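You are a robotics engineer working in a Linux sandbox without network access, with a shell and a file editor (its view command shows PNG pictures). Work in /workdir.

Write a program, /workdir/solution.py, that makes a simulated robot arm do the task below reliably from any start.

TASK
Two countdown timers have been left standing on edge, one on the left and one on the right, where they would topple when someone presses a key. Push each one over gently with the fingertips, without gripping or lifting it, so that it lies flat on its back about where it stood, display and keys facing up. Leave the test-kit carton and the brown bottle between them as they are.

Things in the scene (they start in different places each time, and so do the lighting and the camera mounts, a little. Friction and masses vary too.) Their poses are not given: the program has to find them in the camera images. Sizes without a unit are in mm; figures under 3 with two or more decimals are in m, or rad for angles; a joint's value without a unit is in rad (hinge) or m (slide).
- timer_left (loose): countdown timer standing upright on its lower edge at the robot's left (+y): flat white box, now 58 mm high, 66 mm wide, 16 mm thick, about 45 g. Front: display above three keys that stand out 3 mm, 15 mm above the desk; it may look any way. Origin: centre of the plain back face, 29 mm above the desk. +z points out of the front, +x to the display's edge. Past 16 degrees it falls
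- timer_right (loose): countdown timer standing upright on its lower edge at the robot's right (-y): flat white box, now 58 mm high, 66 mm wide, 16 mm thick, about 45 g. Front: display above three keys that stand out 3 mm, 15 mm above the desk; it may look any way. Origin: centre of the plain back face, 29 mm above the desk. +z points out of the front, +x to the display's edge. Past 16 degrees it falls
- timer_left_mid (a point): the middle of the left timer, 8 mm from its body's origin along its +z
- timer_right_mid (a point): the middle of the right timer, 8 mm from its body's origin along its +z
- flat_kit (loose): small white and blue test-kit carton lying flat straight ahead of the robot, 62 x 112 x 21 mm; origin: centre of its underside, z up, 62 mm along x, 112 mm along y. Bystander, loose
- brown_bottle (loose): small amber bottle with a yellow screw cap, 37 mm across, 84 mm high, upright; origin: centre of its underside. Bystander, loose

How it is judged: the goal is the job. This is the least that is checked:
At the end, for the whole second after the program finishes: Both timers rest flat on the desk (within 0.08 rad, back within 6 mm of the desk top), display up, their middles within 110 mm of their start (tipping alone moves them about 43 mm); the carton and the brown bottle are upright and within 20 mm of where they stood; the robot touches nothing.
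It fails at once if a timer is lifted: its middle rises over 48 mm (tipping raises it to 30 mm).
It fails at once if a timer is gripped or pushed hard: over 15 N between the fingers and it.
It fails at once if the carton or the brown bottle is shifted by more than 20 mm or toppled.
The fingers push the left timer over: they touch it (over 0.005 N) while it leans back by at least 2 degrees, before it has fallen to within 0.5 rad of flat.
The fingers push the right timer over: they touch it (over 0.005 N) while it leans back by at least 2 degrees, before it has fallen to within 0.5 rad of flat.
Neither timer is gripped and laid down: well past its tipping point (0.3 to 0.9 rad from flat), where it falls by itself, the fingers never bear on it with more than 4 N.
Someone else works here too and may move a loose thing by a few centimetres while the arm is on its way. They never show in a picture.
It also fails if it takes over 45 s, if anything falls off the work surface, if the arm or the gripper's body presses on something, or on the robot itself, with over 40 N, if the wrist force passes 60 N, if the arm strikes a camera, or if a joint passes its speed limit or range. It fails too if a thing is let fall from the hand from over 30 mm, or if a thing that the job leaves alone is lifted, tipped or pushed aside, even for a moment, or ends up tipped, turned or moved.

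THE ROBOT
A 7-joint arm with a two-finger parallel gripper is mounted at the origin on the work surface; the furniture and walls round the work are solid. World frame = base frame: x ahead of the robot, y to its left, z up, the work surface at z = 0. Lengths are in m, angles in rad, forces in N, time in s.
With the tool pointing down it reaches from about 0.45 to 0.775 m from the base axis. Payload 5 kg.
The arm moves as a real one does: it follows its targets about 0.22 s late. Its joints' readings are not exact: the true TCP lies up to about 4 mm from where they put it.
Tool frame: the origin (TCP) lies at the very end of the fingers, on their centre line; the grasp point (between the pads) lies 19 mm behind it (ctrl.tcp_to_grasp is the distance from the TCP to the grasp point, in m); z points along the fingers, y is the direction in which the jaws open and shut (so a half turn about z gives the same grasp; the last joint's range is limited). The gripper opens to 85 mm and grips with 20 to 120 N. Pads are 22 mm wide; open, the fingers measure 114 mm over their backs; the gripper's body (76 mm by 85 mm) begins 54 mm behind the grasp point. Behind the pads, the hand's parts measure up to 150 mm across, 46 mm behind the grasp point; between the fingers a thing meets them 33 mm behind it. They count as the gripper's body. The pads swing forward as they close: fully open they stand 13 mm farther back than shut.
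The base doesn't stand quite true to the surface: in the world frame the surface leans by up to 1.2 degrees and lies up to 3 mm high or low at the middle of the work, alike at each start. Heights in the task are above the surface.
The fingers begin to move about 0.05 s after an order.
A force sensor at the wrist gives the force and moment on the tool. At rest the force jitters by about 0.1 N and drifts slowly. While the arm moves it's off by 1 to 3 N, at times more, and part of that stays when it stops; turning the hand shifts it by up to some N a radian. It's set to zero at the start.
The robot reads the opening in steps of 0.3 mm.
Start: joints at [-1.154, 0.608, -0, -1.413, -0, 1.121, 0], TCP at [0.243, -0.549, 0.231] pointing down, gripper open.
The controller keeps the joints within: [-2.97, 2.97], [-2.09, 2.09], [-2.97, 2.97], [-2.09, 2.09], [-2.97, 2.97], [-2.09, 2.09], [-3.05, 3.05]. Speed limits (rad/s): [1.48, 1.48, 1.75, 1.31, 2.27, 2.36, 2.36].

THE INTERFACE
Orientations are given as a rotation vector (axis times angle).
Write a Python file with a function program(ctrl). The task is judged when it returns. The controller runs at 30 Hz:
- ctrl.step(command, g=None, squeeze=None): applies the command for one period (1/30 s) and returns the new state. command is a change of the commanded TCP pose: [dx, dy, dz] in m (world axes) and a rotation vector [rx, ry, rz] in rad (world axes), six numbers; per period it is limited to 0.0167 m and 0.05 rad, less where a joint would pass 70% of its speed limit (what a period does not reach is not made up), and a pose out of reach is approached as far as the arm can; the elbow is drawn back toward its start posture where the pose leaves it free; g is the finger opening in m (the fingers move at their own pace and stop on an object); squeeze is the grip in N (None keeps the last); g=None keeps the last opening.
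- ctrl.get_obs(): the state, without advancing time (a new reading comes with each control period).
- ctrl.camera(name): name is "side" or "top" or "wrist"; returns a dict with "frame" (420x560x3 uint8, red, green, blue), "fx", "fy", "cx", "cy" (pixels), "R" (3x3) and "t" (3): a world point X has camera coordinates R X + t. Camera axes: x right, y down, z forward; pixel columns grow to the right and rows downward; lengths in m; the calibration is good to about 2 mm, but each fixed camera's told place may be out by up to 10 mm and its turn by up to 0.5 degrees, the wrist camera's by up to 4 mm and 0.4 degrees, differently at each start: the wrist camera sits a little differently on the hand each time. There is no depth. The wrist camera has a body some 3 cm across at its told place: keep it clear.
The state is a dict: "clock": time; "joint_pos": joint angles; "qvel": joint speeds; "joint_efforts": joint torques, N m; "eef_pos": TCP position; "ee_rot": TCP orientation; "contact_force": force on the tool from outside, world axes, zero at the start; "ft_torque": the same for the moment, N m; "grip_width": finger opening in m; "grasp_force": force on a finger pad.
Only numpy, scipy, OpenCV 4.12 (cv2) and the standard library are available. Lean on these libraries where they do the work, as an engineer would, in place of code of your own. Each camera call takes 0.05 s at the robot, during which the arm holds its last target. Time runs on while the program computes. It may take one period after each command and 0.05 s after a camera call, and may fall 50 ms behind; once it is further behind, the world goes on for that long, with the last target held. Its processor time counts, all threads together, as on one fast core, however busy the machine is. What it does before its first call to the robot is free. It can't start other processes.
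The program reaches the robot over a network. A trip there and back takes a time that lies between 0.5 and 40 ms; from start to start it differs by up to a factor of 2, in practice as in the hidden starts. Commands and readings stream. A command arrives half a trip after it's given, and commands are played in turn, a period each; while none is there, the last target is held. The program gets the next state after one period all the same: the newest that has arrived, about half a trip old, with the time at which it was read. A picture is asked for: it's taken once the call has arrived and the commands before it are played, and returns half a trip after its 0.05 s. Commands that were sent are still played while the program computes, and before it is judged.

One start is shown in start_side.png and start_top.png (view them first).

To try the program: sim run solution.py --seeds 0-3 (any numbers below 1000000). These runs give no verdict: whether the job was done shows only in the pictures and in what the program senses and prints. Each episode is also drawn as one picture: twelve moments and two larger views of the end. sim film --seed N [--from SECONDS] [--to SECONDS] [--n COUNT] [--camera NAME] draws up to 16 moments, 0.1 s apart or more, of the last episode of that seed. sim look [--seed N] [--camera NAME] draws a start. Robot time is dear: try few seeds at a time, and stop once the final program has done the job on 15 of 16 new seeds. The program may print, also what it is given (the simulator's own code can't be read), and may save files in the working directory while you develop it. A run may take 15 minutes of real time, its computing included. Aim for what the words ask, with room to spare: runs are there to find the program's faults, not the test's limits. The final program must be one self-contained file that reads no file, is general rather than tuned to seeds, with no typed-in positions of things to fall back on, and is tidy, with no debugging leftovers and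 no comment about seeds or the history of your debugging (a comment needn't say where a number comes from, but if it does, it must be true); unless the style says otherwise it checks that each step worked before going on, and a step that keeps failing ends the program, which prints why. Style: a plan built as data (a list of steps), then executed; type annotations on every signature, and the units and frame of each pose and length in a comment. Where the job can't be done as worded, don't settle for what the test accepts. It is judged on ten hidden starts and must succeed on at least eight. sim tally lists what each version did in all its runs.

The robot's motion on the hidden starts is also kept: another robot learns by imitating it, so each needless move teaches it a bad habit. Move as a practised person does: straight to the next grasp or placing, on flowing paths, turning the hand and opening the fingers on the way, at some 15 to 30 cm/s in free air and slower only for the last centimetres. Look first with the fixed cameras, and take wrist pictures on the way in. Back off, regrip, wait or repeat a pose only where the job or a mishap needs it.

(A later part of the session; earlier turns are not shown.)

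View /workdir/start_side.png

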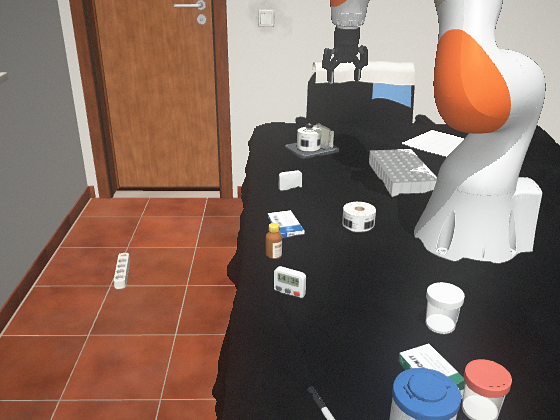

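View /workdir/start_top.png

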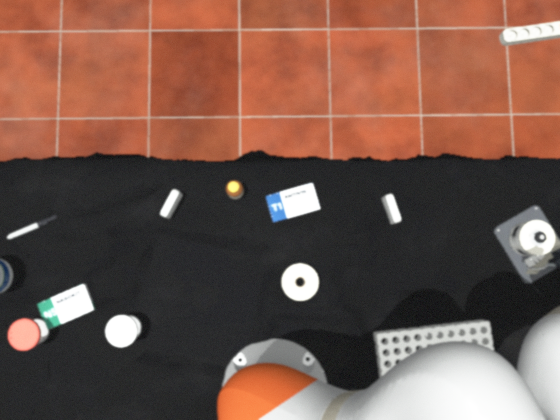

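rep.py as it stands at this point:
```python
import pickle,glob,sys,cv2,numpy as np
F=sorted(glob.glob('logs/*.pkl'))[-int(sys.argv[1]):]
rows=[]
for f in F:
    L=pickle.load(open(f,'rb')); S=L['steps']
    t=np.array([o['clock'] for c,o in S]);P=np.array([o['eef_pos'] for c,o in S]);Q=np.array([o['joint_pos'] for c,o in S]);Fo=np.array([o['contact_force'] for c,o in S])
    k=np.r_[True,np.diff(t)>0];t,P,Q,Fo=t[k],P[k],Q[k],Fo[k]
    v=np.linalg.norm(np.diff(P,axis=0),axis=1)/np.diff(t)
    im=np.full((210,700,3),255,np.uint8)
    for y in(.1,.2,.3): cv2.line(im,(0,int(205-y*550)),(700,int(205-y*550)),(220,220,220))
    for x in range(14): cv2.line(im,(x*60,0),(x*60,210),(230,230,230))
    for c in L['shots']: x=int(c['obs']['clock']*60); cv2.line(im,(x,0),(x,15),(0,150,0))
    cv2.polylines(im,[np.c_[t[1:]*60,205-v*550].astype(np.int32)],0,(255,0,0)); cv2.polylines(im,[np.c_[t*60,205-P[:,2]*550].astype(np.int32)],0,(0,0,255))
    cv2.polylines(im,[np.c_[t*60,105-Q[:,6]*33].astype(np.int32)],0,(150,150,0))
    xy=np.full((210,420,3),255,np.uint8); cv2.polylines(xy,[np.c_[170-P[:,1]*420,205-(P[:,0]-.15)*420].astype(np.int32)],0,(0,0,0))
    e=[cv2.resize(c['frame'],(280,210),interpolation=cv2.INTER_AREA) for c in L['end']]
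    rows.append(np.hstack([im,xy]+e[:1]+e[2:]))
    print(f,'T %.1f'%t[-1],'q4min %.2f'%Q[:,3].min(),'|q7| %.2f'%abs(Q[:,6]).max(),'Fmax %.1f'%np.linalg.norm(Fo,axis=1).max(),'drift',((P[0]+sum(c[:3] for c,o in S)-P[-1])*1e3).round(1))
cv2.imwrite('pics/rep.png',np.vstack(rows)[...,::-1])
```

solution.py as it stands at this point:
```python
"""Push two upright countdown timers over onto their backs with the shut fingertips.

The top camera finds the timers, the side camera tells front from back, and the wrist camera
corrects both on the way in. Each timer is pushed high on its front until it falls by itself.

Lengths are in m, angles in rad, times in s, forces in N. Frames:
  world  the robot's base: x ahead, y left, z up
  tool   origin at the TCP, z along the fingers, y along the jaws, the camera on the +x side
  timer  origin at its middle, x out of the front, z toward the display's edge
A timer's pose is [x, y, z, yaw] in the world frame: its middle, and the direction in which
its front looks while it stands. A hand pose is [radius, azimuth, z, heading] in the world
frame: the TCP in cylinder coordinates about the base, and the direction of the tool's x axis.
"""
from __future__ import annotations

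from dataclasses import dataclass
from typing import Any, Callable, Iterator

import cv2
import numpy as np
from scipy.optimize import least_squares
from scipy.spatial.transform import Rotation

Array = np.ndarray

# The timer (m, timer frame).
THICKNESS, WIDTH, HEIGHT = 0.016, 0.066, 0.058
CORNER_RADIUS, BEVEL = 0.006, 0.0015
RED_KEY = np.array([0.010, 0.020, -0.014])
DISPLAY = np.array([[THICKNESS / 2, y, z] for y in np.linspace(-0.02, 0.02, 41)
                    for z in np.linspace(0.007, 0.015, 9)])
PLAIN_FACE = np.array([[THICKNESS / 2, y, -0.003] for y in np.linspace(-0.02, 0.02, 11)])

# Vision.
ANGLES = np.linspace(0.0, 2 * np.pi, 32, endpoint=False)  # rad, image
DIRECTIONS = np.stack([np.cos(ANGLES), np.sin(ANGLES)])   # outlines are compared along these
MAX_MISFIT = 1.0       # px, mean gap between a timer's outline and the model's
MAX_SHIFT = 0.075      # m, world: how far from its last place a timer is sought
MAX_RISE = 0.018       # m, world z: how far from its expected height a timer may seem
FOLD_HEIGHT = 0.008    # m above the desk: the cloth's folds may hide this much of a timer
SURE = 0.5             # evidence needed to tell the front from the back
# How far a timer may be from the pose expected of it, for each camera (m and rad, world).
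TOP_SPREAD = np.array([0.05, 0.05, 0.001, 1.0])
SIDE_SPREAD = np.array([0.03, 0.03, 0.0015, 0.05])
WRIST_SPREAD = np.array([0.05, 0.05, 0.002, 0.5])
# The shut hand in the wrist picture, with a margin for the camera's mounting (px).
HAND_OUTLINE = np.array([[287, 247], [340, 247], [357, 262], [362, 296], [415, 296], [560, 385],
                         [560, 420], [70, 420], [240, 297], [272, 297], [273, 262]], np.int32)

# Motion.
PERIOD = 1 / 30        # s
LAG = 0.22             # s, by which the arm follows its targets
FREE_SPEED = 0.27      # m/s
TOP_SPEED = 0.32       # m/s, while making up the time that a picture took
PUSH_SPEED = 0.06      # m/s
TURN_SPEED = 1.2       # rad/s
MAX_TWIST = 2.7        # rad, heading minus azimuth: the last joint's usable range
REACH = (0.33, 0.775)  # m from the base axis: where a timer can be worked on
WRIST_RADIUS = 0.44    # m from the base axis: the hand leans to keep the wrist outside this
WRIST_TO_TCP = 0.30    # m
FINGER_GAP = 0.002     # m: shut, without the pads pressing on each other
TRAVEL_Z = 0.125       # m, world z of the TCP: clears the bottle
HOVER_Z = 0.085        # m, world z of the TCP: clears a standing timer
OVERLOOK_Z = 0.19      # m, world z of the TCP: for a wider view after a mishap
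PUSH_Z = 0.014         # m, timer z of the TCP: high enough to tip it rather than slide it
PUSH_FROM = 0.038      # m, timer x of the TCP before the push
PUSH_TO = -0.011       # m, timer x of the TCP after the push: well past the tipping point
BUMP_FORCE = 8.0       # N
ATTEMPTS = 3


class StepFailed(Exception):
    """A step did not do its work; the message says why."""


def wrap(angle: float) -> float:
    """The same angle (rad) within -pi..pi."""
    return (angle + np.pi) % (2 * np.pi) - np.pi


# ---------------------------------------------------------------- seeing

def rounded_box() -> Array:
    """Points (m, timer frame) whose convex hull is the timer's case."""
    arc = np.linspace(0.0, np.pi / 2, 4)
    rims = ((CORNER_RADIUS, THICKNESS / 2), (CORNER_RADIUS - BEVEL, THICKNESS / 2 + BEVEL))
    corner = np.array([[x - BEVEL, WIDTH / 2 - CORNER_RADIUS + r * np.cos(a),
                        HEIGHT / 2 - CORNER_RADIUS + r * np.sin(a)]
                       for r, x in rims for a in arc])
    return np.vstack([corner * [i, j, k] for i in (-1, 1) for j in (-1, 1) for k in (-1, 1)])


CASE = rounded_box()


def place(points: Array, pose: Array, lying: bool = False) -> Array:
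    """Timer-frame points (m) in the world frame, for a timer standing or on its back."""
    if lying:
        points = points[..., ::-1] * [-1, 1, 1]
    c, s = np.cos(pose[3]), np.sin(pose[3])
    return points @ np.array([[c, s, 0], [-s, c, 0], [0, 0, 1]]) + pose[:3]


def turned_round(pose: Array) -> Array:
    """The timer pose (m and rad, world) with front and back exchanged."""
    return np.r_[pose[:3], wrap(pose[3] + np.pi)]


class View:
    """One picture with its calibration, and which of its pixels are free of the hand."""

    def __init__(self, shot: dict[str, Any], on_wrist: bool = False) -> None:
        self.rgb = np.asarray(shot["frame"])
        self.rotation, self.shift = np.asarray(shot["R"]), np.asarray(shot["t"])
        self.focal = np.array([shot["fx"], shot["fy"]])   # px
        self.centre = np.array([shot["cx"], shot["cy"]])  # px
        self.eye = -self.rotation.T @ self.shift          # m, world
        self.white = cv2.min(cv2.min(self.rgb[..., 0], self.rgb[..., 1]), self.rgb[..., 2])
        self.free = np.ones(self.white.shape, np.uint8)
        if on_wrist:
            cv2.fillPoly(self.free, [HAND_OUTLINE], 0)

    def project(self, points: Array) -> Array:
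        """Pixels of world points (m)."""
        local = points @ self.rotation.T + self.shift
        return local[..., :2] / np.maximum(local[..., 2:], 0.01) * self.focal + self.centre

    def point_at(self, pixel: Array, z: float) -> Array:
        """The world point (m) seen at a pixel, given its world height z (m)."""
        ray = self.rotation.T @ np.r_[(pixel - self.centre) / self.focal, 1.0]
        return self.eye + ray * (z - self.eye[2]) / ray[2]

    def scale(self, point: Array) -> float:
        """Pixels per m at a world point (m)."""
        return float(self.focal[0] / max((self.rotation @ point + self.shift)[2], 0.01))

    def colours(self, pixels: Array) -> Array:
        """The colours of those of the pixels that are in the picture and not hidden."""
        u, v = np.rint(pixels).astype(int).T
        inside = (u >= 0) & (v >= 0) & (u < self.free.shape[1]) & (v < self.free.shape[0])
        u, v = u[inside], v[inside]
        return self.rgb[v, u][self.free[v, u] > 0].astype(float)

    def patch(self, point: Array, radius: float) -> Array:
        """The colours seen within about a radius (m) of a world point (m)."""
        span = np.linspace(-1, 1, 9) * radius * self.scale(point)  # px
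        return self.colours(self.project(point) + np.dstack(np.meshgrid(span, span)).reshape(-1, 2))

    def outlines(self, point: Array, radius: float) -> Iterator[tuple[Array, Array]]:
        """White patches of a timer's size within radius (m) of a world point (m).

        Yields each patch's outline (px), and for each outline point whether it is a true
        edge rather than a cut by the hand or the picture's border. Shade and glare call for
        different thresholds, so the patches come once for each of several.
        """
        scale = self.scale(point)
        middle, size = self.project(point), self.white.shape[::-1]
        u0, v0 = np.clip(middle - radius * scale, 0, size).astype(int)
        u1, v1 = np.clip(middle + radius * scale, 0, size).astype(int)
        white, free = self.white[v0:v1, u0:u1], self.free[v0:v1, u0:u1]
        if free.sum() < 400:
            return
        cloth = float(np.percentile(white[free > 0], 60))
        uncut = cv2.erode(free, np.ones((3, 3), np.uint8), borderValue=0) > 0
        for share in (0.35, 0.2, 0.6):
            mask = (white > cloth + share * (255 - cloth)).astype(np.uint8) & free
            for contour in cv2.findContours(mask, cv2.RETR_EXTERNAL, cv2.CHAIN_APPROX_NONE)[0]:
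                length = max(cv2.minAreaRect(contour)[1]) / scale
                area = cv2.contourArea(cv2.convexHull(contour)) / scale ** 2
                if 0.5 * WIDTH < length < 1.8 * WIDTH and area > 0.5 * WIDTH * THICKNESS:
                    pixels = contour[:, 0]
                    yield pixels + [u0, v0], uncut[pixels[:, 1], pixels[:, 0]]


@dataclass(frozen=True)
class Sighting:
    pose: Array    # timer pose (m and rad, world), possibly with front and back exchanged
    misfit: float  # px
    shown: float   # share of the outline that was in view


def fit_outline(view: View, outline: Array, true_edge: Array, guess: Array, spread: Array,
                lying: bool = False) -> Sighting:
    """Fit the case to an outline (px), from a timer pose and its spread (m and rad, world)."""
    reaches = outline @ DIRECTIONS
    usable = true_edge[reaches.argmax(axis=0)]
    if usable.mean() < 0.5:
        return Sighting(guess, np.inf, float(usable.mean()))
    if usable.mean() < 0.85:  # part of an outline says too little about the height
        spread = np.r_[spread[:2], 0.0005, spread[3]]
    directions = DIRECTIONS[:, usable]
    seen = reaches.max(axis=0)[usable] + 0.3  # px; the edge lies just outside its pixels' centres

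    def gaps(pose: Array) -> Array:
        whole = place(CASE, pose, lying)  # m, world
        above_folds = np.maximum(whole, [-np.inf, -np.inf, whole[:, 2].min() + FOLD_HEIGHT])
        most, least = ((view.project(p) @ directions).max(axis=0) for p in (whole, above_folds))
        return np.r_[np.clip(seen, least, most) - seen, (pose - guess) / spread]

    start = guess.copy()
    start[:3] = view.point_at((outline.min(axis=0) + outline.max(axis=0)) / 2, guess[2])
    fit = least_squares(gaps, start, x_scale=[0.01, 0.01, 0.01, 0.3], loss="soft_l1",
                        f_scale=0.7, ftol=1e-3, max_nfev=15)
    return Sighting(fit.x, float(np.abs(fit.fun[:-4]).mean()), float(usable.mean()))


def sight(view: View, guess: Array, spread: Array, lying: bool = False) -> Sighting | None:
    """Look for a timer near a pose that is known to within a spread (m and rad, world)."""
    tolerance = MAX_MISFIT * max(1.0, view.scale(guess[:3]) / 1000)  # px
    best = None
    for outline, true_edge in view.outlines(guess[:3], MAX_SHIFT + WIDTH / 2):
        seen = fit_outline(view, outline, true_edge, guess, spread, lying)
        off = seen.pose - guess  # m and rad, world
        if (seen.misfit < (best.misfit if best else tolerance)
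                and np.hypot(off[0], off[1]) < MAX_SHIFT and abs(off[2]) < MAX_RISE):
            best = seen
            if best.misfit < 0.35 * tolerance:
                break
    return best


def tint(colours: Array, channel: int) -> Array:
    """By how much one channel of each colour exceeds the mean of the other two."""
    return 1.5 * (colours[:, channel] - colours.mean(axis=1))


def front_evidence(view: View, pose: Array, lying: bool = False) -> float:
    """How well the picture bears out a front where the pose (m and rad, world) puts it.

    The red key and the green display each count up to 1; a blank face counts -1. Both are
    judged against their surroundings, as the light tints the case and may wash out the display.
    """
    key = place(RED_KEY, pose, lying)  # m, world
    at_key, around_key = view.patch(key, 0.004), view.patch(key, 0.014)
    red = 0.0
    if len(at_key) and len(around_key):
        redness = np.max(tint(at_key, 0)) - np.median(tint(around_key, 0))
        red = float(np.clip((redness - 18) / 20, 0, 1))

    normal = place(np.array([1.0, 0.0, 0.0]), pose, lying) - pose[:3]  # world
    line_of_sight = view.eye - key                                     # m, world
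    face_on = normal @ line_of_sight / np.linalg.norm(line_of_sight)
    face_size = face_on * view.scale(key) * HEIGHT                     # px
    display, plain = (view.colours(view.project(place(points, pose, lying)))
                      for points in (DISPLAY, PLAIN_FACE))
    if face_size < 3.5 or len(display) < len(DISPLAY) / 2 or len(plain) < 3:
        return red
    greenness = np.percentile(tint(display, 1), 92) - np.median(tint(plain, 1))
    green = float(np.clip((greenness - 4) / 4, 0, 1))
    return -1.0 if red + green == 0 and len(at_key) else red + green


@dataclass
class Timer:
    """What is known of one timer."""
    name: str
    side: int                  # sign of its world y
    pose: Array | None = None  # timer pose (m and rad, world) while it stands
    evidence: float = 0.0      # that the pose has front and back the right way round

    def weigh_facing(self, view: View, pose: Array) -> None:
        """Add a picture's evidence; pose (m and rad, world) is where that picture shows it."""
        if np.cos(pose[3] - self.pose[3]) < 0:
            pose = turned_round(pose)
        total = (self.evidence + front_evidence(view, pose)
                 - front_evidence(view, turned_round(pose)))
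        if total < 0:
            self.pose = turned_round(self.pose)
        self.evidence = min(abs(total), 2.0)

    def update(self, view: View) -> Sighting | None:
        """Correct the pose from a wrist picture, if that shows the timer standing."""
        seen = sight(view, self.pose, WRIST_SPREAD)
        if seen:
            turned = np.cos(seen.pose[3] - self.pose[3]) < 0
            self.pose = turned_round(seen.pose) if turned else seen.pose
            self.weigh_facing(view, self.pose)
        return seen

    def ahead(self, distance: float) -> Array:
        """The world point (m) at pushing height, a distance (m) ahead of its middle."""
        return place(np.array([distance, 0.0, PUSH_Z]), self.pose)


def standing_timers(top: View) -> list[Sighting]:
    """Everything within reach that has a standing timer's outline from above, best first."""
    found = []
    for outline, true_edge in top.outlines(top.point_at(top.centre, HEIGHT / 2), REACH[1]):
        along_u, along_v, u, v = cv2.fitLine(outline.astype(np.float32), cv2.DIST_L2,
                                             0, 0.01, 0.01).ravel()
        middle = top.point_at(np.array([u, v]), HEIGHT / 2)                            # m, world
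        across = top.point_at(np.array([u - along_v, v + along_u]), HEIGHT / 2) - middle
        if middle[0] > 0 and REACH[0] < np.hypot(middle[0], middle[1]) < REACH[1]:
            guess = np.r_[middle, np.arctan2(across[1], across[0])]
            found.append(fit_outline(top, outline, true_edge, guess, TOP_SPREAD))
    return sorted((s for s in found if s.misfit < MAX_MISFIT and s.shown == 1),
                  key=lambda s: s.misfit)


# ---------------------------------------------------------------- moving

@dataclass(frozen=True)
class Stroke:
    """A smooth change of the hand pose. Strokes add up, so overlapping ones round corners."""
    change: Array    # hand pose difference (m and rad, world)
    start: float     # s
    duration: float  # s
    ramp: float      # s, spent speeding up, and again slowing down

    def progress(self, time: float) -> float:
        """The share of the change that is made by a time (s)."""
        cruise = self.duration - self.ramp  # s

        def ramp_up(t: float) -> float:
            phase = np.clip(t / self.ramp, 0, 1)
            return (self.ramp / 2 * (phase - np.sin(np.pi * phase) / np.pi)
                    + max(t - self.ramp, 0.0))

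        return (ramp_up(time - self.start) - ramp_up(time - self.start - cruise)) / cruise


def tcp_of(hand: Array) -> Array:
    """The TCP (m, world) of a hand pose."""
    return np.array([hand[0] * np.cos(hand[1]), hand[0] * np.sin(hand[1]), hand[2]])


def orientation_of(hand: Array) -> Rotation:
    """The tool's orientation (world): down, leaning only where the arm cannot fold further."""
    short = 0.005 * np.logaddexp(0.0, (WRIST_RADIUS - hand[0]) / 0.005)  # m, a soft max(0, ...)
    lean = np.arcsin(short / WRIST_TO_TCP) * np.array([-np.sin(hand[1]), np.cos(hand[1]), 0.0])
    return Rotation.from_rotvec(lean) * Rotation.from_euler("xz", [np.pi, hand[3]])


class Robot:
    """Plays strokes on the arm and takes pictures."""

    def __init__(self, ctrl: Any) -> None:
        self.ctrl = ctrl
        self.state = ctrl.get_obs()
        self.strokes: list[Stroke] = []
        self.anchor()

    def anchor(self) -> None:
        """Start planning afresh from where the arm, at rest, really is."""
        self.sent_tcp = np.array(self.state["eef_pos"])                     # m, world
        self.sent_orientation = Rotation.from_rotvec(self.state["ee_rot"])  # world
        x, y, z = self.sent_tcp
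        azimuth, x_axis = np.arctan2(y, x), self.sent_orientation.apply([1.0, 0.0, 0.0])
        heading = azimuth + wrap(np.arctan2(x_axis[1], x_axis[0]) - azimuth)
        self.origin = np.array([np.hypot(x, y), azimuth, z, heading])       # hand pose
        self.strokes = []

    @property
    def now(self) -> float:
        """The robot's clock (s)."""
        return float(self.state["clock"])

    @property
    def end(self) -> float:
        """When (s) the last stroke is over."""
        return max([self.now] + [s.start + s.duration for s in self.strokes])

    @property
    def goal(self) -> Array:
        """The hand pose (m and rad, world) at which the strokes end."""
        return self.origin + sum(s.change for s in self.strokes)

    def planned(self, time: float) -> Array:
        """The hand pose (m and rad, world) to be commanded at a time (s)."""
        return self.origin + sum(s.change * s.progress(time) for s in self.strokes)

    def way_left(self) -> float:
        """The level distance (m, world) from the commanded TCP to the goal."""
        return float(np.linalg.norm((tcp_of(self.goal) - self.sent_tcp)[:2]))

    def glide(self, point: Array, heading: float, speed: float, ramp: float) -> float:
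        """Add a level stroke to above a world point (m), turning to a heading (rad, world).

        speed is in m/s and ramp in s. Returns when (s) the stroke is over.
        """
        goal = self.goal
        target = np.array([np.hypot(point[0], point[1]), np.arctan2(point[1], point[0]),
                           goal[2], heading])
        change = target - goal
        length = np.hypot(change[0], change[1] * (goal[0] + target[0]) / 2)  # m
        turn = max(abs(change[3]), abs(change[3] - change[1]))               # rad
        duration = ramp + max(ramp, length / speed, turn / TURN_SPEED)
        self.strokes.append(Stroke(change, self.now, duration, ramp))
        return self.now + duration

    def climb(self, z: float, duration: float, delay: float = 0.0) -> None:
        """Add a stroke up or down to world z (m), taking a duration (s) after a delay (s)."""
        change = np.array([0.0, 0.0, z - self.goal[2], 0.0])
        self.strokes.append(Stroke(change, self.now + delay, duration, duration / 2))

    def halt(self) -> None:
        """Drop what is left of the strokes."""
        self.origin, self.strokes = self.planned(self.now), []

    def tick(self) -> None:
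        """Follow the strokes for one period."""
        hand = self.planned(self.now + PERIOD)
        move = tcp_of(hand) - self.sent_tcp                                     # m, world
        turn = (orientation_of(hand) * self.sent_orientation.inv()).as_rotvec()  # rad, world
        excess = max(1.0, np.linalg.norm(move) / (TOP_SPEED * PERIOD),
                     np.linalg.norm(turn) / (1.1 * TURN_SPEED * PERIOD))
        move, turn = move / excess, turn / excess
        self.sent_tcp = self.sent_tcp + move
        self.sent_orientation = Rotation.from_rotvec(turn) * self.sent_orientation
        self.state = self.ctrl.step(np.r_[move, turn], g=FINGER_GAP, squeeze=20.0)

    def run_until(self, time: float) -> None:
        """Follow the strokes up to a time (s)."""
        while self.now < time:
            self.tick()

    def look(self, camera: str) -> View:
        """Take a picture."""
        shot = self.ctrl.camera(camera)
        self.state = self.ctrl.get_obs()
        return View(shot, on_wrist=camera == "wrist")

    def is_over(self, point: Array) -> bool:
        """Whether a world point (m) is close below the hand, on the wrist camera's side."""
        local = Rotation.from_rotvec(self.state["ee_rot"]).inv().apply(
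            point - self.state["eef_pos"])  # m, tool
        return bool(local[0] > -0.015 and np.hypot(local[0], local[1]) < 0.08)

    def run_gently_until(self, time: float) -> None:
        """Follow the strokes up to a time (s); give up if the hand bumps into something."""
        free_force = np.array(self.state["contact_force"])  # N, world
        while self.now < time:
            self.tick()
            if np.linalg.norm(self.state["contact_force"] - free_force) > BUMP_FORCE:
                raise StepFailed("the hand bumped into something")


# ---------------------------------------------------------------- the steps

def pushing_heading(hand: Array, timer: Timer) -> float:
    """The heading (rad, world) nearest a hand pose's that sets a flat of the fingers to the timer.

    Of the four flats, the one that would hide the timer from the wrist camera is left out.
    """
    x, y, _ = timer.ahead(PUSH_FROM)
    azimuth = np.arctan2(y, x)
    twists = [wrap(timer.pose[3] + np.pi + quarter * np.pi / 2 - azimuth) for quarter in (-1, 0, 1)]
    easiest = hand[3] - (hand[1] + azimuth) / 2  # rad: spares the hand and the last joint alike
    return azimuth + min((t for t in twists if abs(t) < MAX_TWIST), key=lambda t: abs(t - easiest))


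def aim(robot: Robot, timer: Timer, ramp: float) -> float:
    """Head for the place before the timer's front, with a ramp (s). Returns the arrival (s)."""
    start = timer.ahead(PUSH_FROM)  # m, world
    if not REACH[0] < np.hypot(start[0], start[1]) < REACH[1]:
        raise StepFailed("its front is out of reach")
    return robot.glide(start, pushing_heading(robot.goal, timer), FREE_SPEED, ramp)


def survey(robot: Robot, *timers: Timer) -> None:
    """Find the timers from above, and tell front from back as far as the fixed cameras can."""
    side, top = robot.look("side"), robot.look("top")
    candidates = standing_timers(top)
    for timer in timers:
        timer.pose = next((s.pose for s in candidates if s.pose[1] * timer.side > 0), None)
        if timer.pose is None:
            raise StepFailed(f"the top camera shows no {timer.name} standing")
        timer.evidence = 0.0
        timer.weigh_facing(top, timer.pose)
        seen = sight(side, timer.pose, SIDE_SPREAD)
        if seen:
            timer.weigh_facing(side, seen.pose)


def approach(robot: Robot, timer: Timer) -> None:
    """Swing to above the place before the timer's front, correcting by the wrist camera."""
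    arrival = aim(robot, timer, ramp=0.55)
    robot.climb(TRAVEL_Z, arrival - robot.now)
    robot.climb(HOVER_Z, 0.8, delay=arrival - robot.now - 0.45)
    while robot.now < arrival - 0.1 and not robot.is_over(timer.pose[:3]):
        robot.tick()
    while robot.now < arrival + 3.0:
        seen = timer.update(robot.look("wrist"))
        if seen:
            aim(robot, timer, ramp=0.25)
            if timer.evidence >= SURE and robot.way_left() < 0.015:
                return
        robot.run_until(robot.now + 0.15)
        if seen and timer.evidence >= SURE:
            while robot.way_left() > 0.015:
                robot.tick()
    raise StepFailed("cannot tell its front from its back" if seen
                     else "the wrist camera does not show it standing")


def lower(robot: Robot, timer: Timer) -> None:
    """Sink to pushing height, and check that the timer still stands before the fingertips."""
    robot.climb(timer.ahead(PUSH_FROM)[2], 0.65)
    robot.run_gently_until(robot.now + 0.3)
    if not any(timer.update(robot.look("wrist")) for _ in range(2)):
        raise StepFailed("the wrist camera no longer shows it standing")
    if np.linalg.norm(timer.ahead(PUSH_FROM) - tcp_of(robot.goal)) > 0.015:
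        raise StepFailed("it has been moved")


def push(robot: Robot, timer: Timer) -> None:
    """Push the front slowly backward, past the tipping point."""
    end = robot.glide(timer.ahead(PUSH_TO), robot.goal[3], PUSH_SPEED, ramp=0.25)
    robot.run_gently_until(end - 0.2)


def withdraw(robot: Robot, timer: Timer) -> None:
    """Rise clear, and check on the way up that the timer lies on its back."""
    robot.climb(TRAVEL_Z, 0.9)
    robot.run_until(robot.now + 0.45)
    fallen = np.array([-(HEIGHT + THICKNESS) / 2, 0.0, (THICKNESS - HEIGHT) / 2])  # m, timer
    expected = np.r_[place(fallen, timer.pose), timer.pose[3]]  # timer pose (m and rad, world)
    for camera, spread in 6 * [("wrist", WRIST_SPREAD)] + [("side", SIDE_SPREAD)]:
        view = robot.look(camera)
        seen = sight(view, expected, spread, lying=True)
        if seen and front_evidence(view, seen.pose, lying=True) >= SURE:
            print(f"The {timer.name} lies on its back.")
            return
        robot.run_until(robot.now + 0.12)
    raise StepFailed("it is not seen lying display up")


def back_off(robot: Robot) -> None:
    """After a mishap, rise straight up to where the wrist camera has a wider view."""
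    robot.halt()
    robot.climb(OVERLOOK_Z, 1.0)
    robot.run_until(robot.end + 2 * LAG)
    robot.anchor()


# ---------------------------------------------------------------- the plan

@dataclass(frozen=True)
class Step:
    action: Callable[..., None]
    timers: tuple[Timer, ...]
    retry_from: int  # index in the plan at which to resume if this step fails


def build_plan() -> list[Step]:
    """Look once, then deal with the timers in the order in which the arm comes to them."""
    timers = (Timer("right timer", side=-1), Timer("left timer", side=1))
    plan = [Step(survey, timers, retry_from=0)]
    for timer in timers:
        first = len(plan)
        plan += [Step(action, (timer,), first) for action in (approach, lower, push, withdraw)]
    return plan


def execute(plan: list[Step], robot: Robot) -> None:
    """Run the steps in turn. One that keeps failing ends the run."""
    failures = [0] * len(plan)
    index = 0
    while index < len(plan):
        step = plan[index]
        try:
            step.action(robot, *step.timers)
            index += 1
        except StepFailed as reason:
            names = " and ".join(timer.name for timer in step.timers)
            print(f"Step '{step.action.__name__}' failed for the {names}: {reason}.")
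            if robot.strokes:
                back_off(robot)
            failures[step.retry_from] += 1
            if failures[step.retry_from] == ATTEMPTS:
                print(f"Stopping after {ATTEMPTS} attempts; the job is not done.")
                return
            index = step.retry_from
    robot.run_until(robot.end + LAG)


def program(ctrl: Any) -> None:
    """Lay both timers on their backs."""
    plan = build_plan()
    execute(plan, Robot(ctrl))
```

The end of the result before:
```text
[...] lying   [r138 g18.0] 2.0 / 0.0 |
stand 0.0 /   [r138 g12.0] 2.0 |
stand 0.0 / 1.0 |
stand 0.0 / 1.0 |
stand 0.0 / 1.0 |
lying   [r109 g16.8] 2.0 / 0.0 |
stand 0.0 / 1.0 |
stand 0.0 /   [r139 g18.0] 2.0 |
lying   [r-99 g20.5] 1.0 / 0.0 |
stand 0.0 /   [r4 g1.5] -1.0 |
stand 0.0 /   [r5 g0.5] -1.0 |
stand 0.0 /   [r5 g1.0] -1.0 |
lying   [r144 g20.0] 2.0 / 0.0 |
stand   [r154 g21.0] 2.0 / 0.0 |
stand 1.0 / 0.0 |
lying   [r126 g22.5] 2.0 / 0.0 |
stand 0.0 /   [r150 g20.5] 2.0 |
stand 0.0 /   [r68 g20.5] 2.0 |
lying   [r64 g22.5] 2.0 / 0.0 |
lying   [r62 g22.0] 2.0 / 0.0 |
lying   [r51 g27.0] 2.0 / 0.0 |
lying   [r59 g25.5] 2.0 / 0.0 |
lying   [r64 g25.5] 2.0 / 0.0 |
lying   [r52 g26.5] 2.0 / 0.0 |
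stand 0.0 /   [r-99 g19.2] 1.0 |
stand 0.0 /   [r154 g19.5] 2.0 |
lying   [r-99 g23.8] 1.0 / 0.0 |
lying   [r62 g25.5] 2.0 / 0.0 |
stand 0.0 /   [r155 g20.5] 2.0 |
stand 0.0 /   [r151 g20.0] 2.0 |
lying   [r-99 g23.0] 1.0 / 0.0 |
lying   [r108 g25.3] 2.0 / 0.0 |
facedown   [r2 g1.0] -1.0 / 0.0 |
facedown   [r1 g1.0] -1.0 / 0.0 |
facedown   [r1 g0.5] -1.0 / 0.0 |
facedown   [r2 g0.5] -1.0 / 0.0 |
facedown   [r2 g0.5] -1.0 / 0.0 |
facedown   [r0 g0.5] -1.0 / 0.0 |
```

```bash
cd /workdir; python - <<'E'
s=open('solution.py').read()
def rep(a,b):
    global s
    assert s.count(a)==1,a
    s=s.replace(a,b)
rep("(greenness - 4) / 4","(greenness - 5) / 4")
rep("PUSH_Z = 0.014 ","PUSH_Z = 0.013 ")
rep("spread[:2], 0.0005,","spread[:2], 0.0007,")
rep('''    change: Array    # hand pose difference (m and rad, world)
    start: float     # s
    duration: float  # s
    ramp: float      # s, spent speeding up, and again slowing down

    def progress(self, time: float) -> float:
        """The share of the change that is made by a time (s)."""
''','''    change: Array     # hand pose difference (m and rad, world)
    start: float      # s
    duration: float   # s
    ramp: float       # s, spent speeding up, and again slowing down
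    cut: float = 0.0  # m toward the base at half way, to straighten the arc about it

    def offset(self, time: float) -> Array:
        """What it has added to the hand pose (m and rad, world) by a time (s)."""
''')
rep('''        return (ramp_up(time - self.start) - ramp_up(time - self.start - cruise)) / cruise
''','''        share = (ramp_up(time - self.start) - ramp_up(time - self.start - cruise)) / cruise
        return self.change * share - [4 * share * (1 - share) * self.cut, 0.0, 0.0, 0.0]
''')
rep("sum(s.change * s.progress(time) for s in self.strokes)","sum(s.offset(time) for s in self.strokes)")
rep('''        length = np.hypot(change[0], change[1] * (goal[0] + target[0]) / 2)  # m
        turn = max(abs(change[3]), abs(change[3] - change[1]))               # rad
''','''        radius = (goal[0] + target[0]) / 2                            # m
        cut = max(0.0, min(radius * (1 - np.cos(change[1] / 2)), radius - WRIST_RADIUS))
        length = np.hypot(change[0], change[1] * (radius - cut / 2))  # m
        turn = max(abs(change[3]), abs(change[3] - change[1]))        # rad
''')
rep("Stroke(change, self.now, duration, ramp))","Stroke(change, self.now, duration, ramp, cut))")
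rep('''    end = robot.glide(timer.ahead(PUSH_TO), robot.goal[3], PUSH_SPEED, ramp=0.25)
''','''    finish = timer.ahead(PUSH_TO)  # m, world
    end = robot.glide(finish, robot.goal[3], PUSH_SPEED, ramp=0.25)
    robot.climb(finish[2], 0.35)
''')
open('solution.py','w').write(s)
E
cat > fault.py <<'E'

_sv=survey
def survey(robot,*timers):
    _sv(robot,*timers)
    r,l=timers
    r.pose=turned_round(r.pose); r.evidence=0.0
    l.pose=l.pose+[-.03,.035,0,.35]
_push=push; _n=[0]
def push(robot,timer):
    global PUSH_TO
    _n[0]+=1; keep=PUSH_TO
    if _n[0]==2: PUSH_TO=.032
    _push(robot,timer); PUSH_TO=keep
E
cat solution.py fault.py wrap.py > devf.py; sim run devf.py --seeds 4-6; python rep.py 3
```

View /workdir/pics/rep.png

```text
seed 4: stopped at 12.93 s: the force at the wrist passed 60 N (12.93 s, 0.07 s of it while the program computed)
  peaks (forces smoothed over 0.04 s; joint_speed as a share of its limit): {'wrist_N': 63.57, 'joint_speed': 0.39}
  printed:
    The right timer lies on its back.
    Step 'withdraw' failed for the left timer: it is not seen lying display up.
    Step 'push' failed for the left timer: the hand bumped into something.
seed 5: stopped at 13.16 s: the force at the wrist passed 60 N (13.16 s, 0.05 s of it while the program computed)
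  peaks (forces smoothed over 0.04 s; joint_speed as a share of its limit): {'wrist_N': 73.55, 'joint_speed': 0.44}
  printed:
    The right timer lies on its back.
    Step 'withdraw' failed for the left timer: it is not seen lying display up.
    Step 'push' failed for the left timer: the hand bumped into something.
seed 6: stopped at 12.86 s: the force at the wrist passed 60 N (12.86 s, 0.08 s of it while the program computed)
  peaks (forces smoothed over 0.04 s; joint_speed as a share of its limit): {'wrist_N': 77.06, 'joint_speed': 0.46}
  printed:
    The right timer lies on its back.
    Step 'withdraw' failed for the left timer: it is not seen lying display up.
    Step 'push' failed for the left timer: the hand bumped into something.
seed 4 drawn, picture: /workdir/pics/film_20_4.png
seed 5 drawn, picture: /workdir/pics/film_20_5.png
seed 6 drawn, picture: /workdir/pics/film_20_6.png
3 run
logs/1799214827.112.pkl T 8.9 q4min -2.01 |q7| 0.38 Fmax 2.9 drift [-0.2 -0.   2.7]
logs/1799214828.064.pkl T 9.2 q4min -1.91 |q7| 1.00 Fmax 10.1 drift [0. 0. 0.]
logs/1799214829.240.pkl T 9.3 q4min -1.92 |q7| 1.61 Fmax 2.3 drift [-0.2 -0.1  2.7]
```

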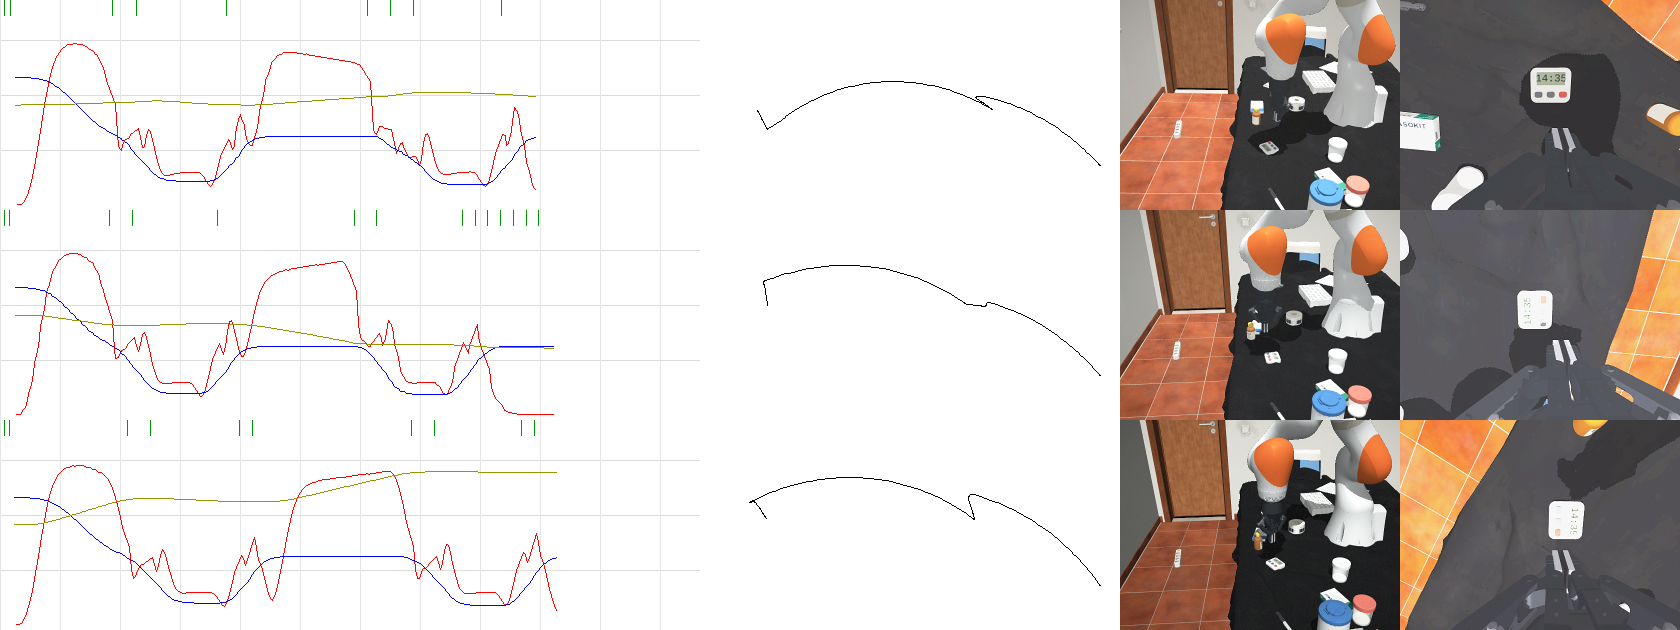

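```bash
cd /workdir; sim film --seed 4 --from 10.5 --to 12.9 --n 12 --camera side
```

```text
picture: /workdir/pics/part_0_4.png
```

View /workdir/pics/part_0_4.png

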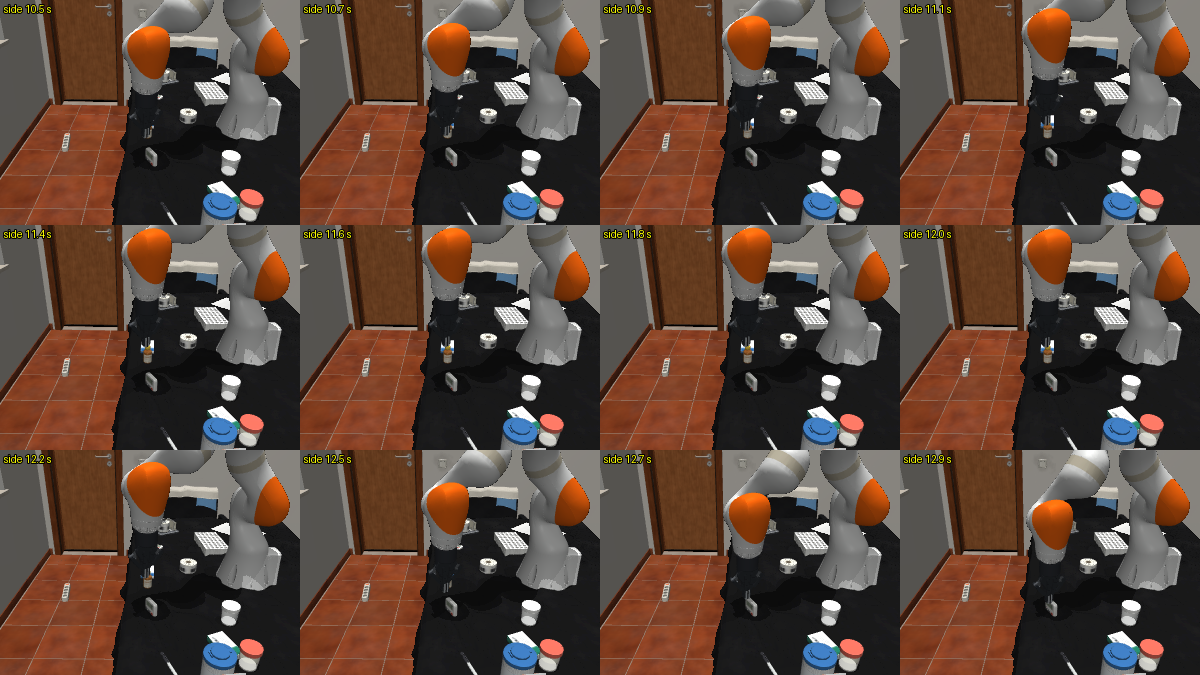

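```bash
cd /workdir; python - <<'E'
s=open('solution.py').read()
def rep(a,b):
    global s
    assert s.count(a)==1,a
    s=s.replace(a,b)
rep('''    def way_left(self) -> float:
        """The level distance (m, world) from the commanded TCP to the goal."""
        return float(np.linalg.norm((tcp_of(self.goal) - self.sent_tcp)[:2]))
''','''    def is_near_goal(self, height: float) -> bool:
        """Whether the commanded TCP is over the goal, by no more than a height (m, world z)."""
        off = self.sent_tcp - tcp_of(self.goal)  # m, world
        return bool(np.hypot(off[0], off[1]) < ON_TARGET and off[2] < height)
''')
rep("BUMP_FORCE = 8.0 ","ON_TARGET = 0.015      # m, world: this near one place, the move to the next may begin\nBUMP_FORCE = 8.0 ")
rep('''        if seen:
            aim(robot, timer, ramp=0.25)
            if timer.evidence >= SURE and robot.way_left() < 0.015:
                return
        robot.run_until(robot.now + 0.15)
        if seen and timer.evidence >= SURE:
            while robot.way_left() > 0.015:
                robot.tick()
''','''        if seen:
            aim(robot, timer, ramp=0.25)
        known = seen and timer.evidence >= SURE
        if known and robot.is_near_goal(TRAVEL_Z - HOVER_Z):
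            return
        robot.run_until(robot.now + 0.15)
        while known and not robot.is_near_goal(TRAVEL_Z - HOVER_Z):
            robot.tick()
''')
rep('''tcp_of(robot.goal)) > 0.015:
        raise StepFailed("it has been moved")
''','''tcp_of(robot.goal)) > ON_TARGET:
        raise StepFailed("it has been moved")
    while not robot.is_near_goal(HEIGHT / 2 - PUSH_Z):  # until below the timer's top edge
        robot.run_gently_until(robot.now + PERIOD / 2)
''')
rep('''        free_force = np.array(self.state["contact_force"])  # N, world
        while self.now < time:
            self.tick()
            if np.linalg.norm(self.state["contact_force"] - free_force) > BUMP_FORCE:
''','''        while self.now < time:
            self.tick()
            if np.linalg.norm(self.state["contact_force"] - self.free_force) > BUMP_FORCE:
''')
rep('''        self.strokes: list[Stroke] = []
        self.anchor()
''','''        self.strokes: list[Stroke] = []
        self.anchor()
        self.tare()

    def tare(self) -> None:
        """Take the present wrist force (N, world) as that of the free hand; the sensor drifts."""
        self.free_force = np.array(self.state["contact_force"])
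''')
rep('''    robot.climb(timer.ahead(PUSH_FROM)[2], 0.65)
''','''    robot.tare()
    robot.climb(timer.ahead(PUSH_FROM)[2], 0.65)
''')
rep("BUMP_FORCE = 8.0       # N","BUMP_FORCE = 9.0       # N, world: more than the sensor strays in free air")
rep('''            return
        robot.run_until(robot.now + 0.12)
''','''            return
        if not seen and camera == "wrist" and timer.update(view):
            raise StepFailed("it still stands")
        robot.run_until(robot.now + 0.12)
''')
open('solution.py','w').write(s)
E
cat solution.py fault.py wrap.py > devf.py; sim run devf.py --seeds 4-6; python rep.py 3
```

View /workdir/pics/rep.png

```text
seed 4: ran (15.15 s, 0.07 s of it while the program computed)
  peaks (forces smoothed over 0.04 s; joint_speed as a share of its limit): {'wrist_N': 1.88, 'joint_speed': 0.39}
  printed:
    The right timer lies on its back.
    Step 'withdraw' failed for the left timer: it still stands.
    The left timer lies on its back.
     e0.0 e1.0
    0.23 top tcp[ 243 -549  231] lying=0 d[15 11 -1 -3] z28 yaw62 mis0.68 sh1.00 e2.0 e0.0 e-1.0 e0.0
    0.23 top tcp[ 243 -549  231] lying=0 d[ 8  5 -1 -2] z28 yaw28 mis0.65 sh1.00 e1.9 e0.0
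    1.60 wrist tcp[ 377 -341  131] lying=0 d[ 6 -2 -8 -2] z21 yaw-117 mis0.17 sh1.00 e-1.0 e0.0
    2.05 wrist tcp[ 405 -293   93] lying=0 d[-1 -1  0  0] z20 yaw63 mis0.28 sh0.72 e1.0 e0.0
    2.42 wrist tcp[ 426 -257   78] lying=0 d[-1 -2 -1  0] z19 yaw63 mis0.44 sh0.81 e2.0 e0.0
    3.98 wrist tcp[ 403 -300   57] lying=1 d[-2 -1  0  1] z-2 yaw63 mis0.23 sh0.75 e1.0
    6.92 wrist tcp[427 336 118] lying=0 d[ 35 -41 -12 -21] z17 yaw29 mis0.40 sh1.00 e2.0 e0.0
    7.40 wrist tcp[444 329  88] lying=0 d[0 0 0 0] z17 yaw29 mis0.36 sh1.00 e2.0 e0.0
    7.78 wrist tcp[466 304  78] lying=0 d[-1  1  0  0] z17 yaw29 mis0.30 sh0.75 e2.0 e0.0
    8.69 wrist tcp[462 300  56] lying=1 None
    8.69 wrist tcp[462 300  56] lying=0 d[-2 -1  0  3] z17 yaw32 mis0.41 sh0.56 e-1.0 e0.0
    10.23 wrist tcp[461 300 190] lying=0 d[ 2  1 -1 -4] z16 yaw29 mis0.16 sh1.00 e2.0 e0.0
    11.12 wrist tcp[467 302 139] lying=0 d[0 0 0 0] z16 yaw29 mis0.18 sh1.00 e2.0 e0.0
    11.49 wrist tcp[467 303  94] lying=0 d[ 0 -1  0  1] z16 yaw29 mis0.30 sh0.84 e2.0 e0.0
    13.01 wrist tcp[424 279  55] lying=1 d[-2  0  0  0] z-5 yaw29 mis0.22 sh0.75 e1.0
seed 5: ran (15.53 s, 0.05 s of it while the program computed)
  peaks (forces smoothed over 0.04 s; joint_speed as a share of its limit): {'wrist_N': 2.0, 'joint_speed': 0.44}
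  printed:
    The right timer lies on its back.
    Step 'withdraw' failed for the left timer: it still stands.
    The left timer lies on its back.
     e0.0 e0.5
    0.22 top tcp[ 243 -549  231] lying=0 d[ 2  2 -1 -1] z28 yaw15 mis0.62 sh1.00 e2.0 e0.0 e0.0 e-1.0
    0.22 top tcp[ 243 -549  231] lying=0 d[-3 -5 -5  1] z24 yaw101 mis0.95 sh1.00 e2.0 e0.0
    1.71 wrist tcp[ 349 -317  124] lying=0 d[-1  1 -9  0] z20 yaw-164 mis0.17 sh1.00 e-1.0 e0.0
    2.17 wrist tcp[ 380 -297   89] lying=0 d[-1  0  0 -1] z20 yaw15 mis0.27 sh0.66 e1.0 e0.0
    2.56 wrist tcp[ 421 -283   78] lying=0 d[-5  0 -4  3] z16 yaw17 mis1.02 sh0.94 e1.0 e0.0
    4.16 wrist tcp[ 372 -296   55] lying=1 d[-1  1  1 -1] z-4 yaw17 mis1.47 sh0.84 e1.0
    7.26 wrist tcp[384 366 122] lying=0 d[ 29 -40 -10 -17] z19 yaw103 mis0.30 sh1.00 e0.0 e-1.0
    7.68 wrist tcp[386 381  94] lying=0 d[ 0 -1  1  0] z19 yaw102 mis0.30 sh1.00 e1.0 e0.0
    8.07 wrist tcp[410 360  78] lying=0 d[-1  1  0  0] z19 yaw103 mis0.37 sh1.00 e0.0 e-1.0
    9.00 wrist tcp[412 353  56] lying=1 None
    9.00 wrist tcp[412 353  56] lying=0 d[0 0 0 0] z19 yaw103 mis0.54 sh1.00 e0.0 e-1.0
    10.57 wrist tcp[412 353 190] lying=0 d[ 0  0 -3  0] z17 yaw103 mis0.28 sh1.00 e0.0 e-1.0
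    11.43 wrist tcp[411 358 140] lying=0 d[0 0 0 0] z17 yaw103 mis0.30 sh1.00 e0.0 e-1.0
    11.82 wrist tcp[411 359  93] lying=0 d[0 0 1 0] z18 yaw103 mis0.38 sh1.00 e0.0 e-1.0
    13.35 wrist tcp[421 312  56] lying=1 None
    13.35 wrist tcp[421 312  56] lying=0 None
    13.57 wrist tcp[422 311  88] lying=1 d[-1 -1 -2  0] z-5 yaw103 mis1.36 sh1.00 e2.0
seed 6: ran (15.31 s)
  peaks (forces smoothed over 0.04 s; joint_speed as a share of its limit): {'wrist_N': 2.66, 'joint_speed': 0.46}
  printed:
    The right timer lies on its back.
    Step 'withdraw' failed for the left timer: it still stands.
    The left timer lies on its back.
     e1.0 e0.0
    0.16 top tcp[ 243 -549  231] lying=0 d[-5 10  0  3] z29 yaw122 mis0.29 sh1.00 e2.0 e0.0 e0.0 e0.0
    0.16 top tcp[ 243 -549  231] lying=0 d[ 0 10 -1  2] z28 yaw135 mis0.36 sh1.00 e2.0 e0.0
    1.91 wrist tcp[ 425 -325  132] lying=0 d[-8  4 -3  0] z26 yaw-61 mis0.29 sh1.00 e-1.0 e0.0
    2.39 wrist tcp[ 428 -265   95] lying=0 d[ 0 -3  0  1] z26 yaw119 mis0.23 sh0.66 e1.0 e0.0
    2.78 wrist tcp[ 405 -230   78] lying=0 d[ 1 -4 -4  1] z22 yaw121 mis0.72 sh0.97 e1.0 e0.0
    4.30 wrist tcp[ 427 -275   58] lying=1 d[-2 -2  1 -2] z2 yaw119 mis0.38 sh0.75 e1.0
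    6.82 wrist tcp[373 250 125] lying=0 d[ 32 -40  -4 -19] z25 yaw134 mis0.28 sh1.00 e2.0 e0.0
    7.23 wrist tcp[353 302 112] lying=0 d[ 1 -3 -2  0] z22 yaw134 mis0.27 sh1.00 e1.7 e0.0
    7.49 wrist tcp[370 293  94] lying=0 d[-1  0  0  0] z22 yaw134 mis0.24 sh1.00 e1.7 e0.0
    7.88 wrist tcp[377 287  78] lying=0 d[ 0 -1 -2  1] z21 yaw136 mis0.48 sh0.94 e1.0 e0.0
    8.82 wrist tcp[380 281  57] lying=1 None
    8.82 wrist tcp[380 281  57] lying=0 d[0 0 0 0] z21 yaw136 mis0.39 sh0.56 e0.0 e0.0
    10.38 wrist tcp[380 280 190] lying=0 d[-2  2 -1 -2] z20 yaw134 mis0.15 sh1.00 e1.2 e0.0
    11.27 wrist tcp[376 287 138] lying=0 d[ 0 -1  0  0] z20 yaw134 mis0.14 sh0.84 e1.0 e0.0
    11.65 wrist tcp[375 287  93] lying=0 d[ 1 -1  0  1] z20 yaw135 mis0.15 sh0.72 e1.0 e0.0
    13.18 wrist tcp[410 251  58] lying=1 d[ 0 -1  1  0] z0 yaw135 mis0.38 sh0.75 e1.0
seed 4 drawn, picture: /workdir/pics/film_23_4.png
seed 5 drawn, picture: /workdir/pics/film_23_5.png
seed 6 drawn, picture: /workdir/pics/film_23_6.png
3 run
logs/1799215031.838.pkl T 13.6 q4min -1.99 |q7| 1.66 Fmax 3.0 drift [-0.1 -0.1  2. ]
logs/1799215032.010.pkl T 13.9 q4min -1.99 |q7| 2.09 Fmax 2.3 drift [-0.1 -0.1  2.8]
logs/1799215033.000.pkl T 13.7 q4min -1.99 |q7| 0.95 Fmax 5.9 drift [-0.2 -0.1  2.7]
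```

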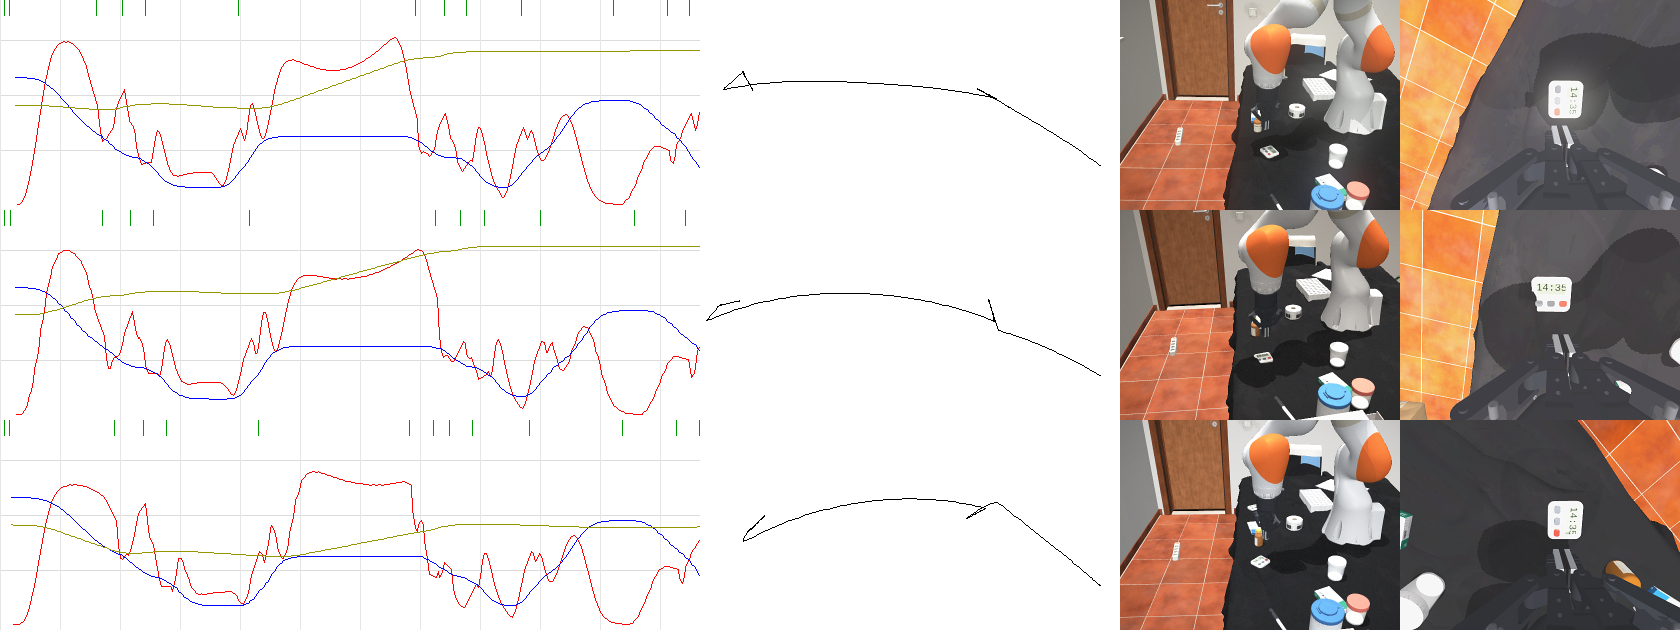

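```bash
cd /workdir; python - <<'E'
import pickle,glob,cv2,numpy as np
from solution import HAND_OUTLINE
F=sorted(glob.glob('logs/*.pkl'))[-3:]
ims=[]
for f,ts in zip(F,[(7.78,8.69,13.01,2.42),(2.56,4.16,8.07,13.35),(2.78,4.30,7.88,8.82)]):
    L=pickle.load(open(f,'rb'))
    for t in ts:
        c=min(L['shots'],key=lambda c:abs(c['obs']['clock']-t)); im=c['frame'].copy(); cv2.polylines(im,[HAND_OUTLINE],1,(0,255,0)); ims.append(im[110:330,180:440])
cv2.imwrite('pics/w.png',cv2.resize(np.vstack([np.hstack(ims[i:i+4]) for i in range(0,12,4)])[...,::-1],None,fx=1.6,fy=1.6))
E
```

View /workdir/pics/w.png

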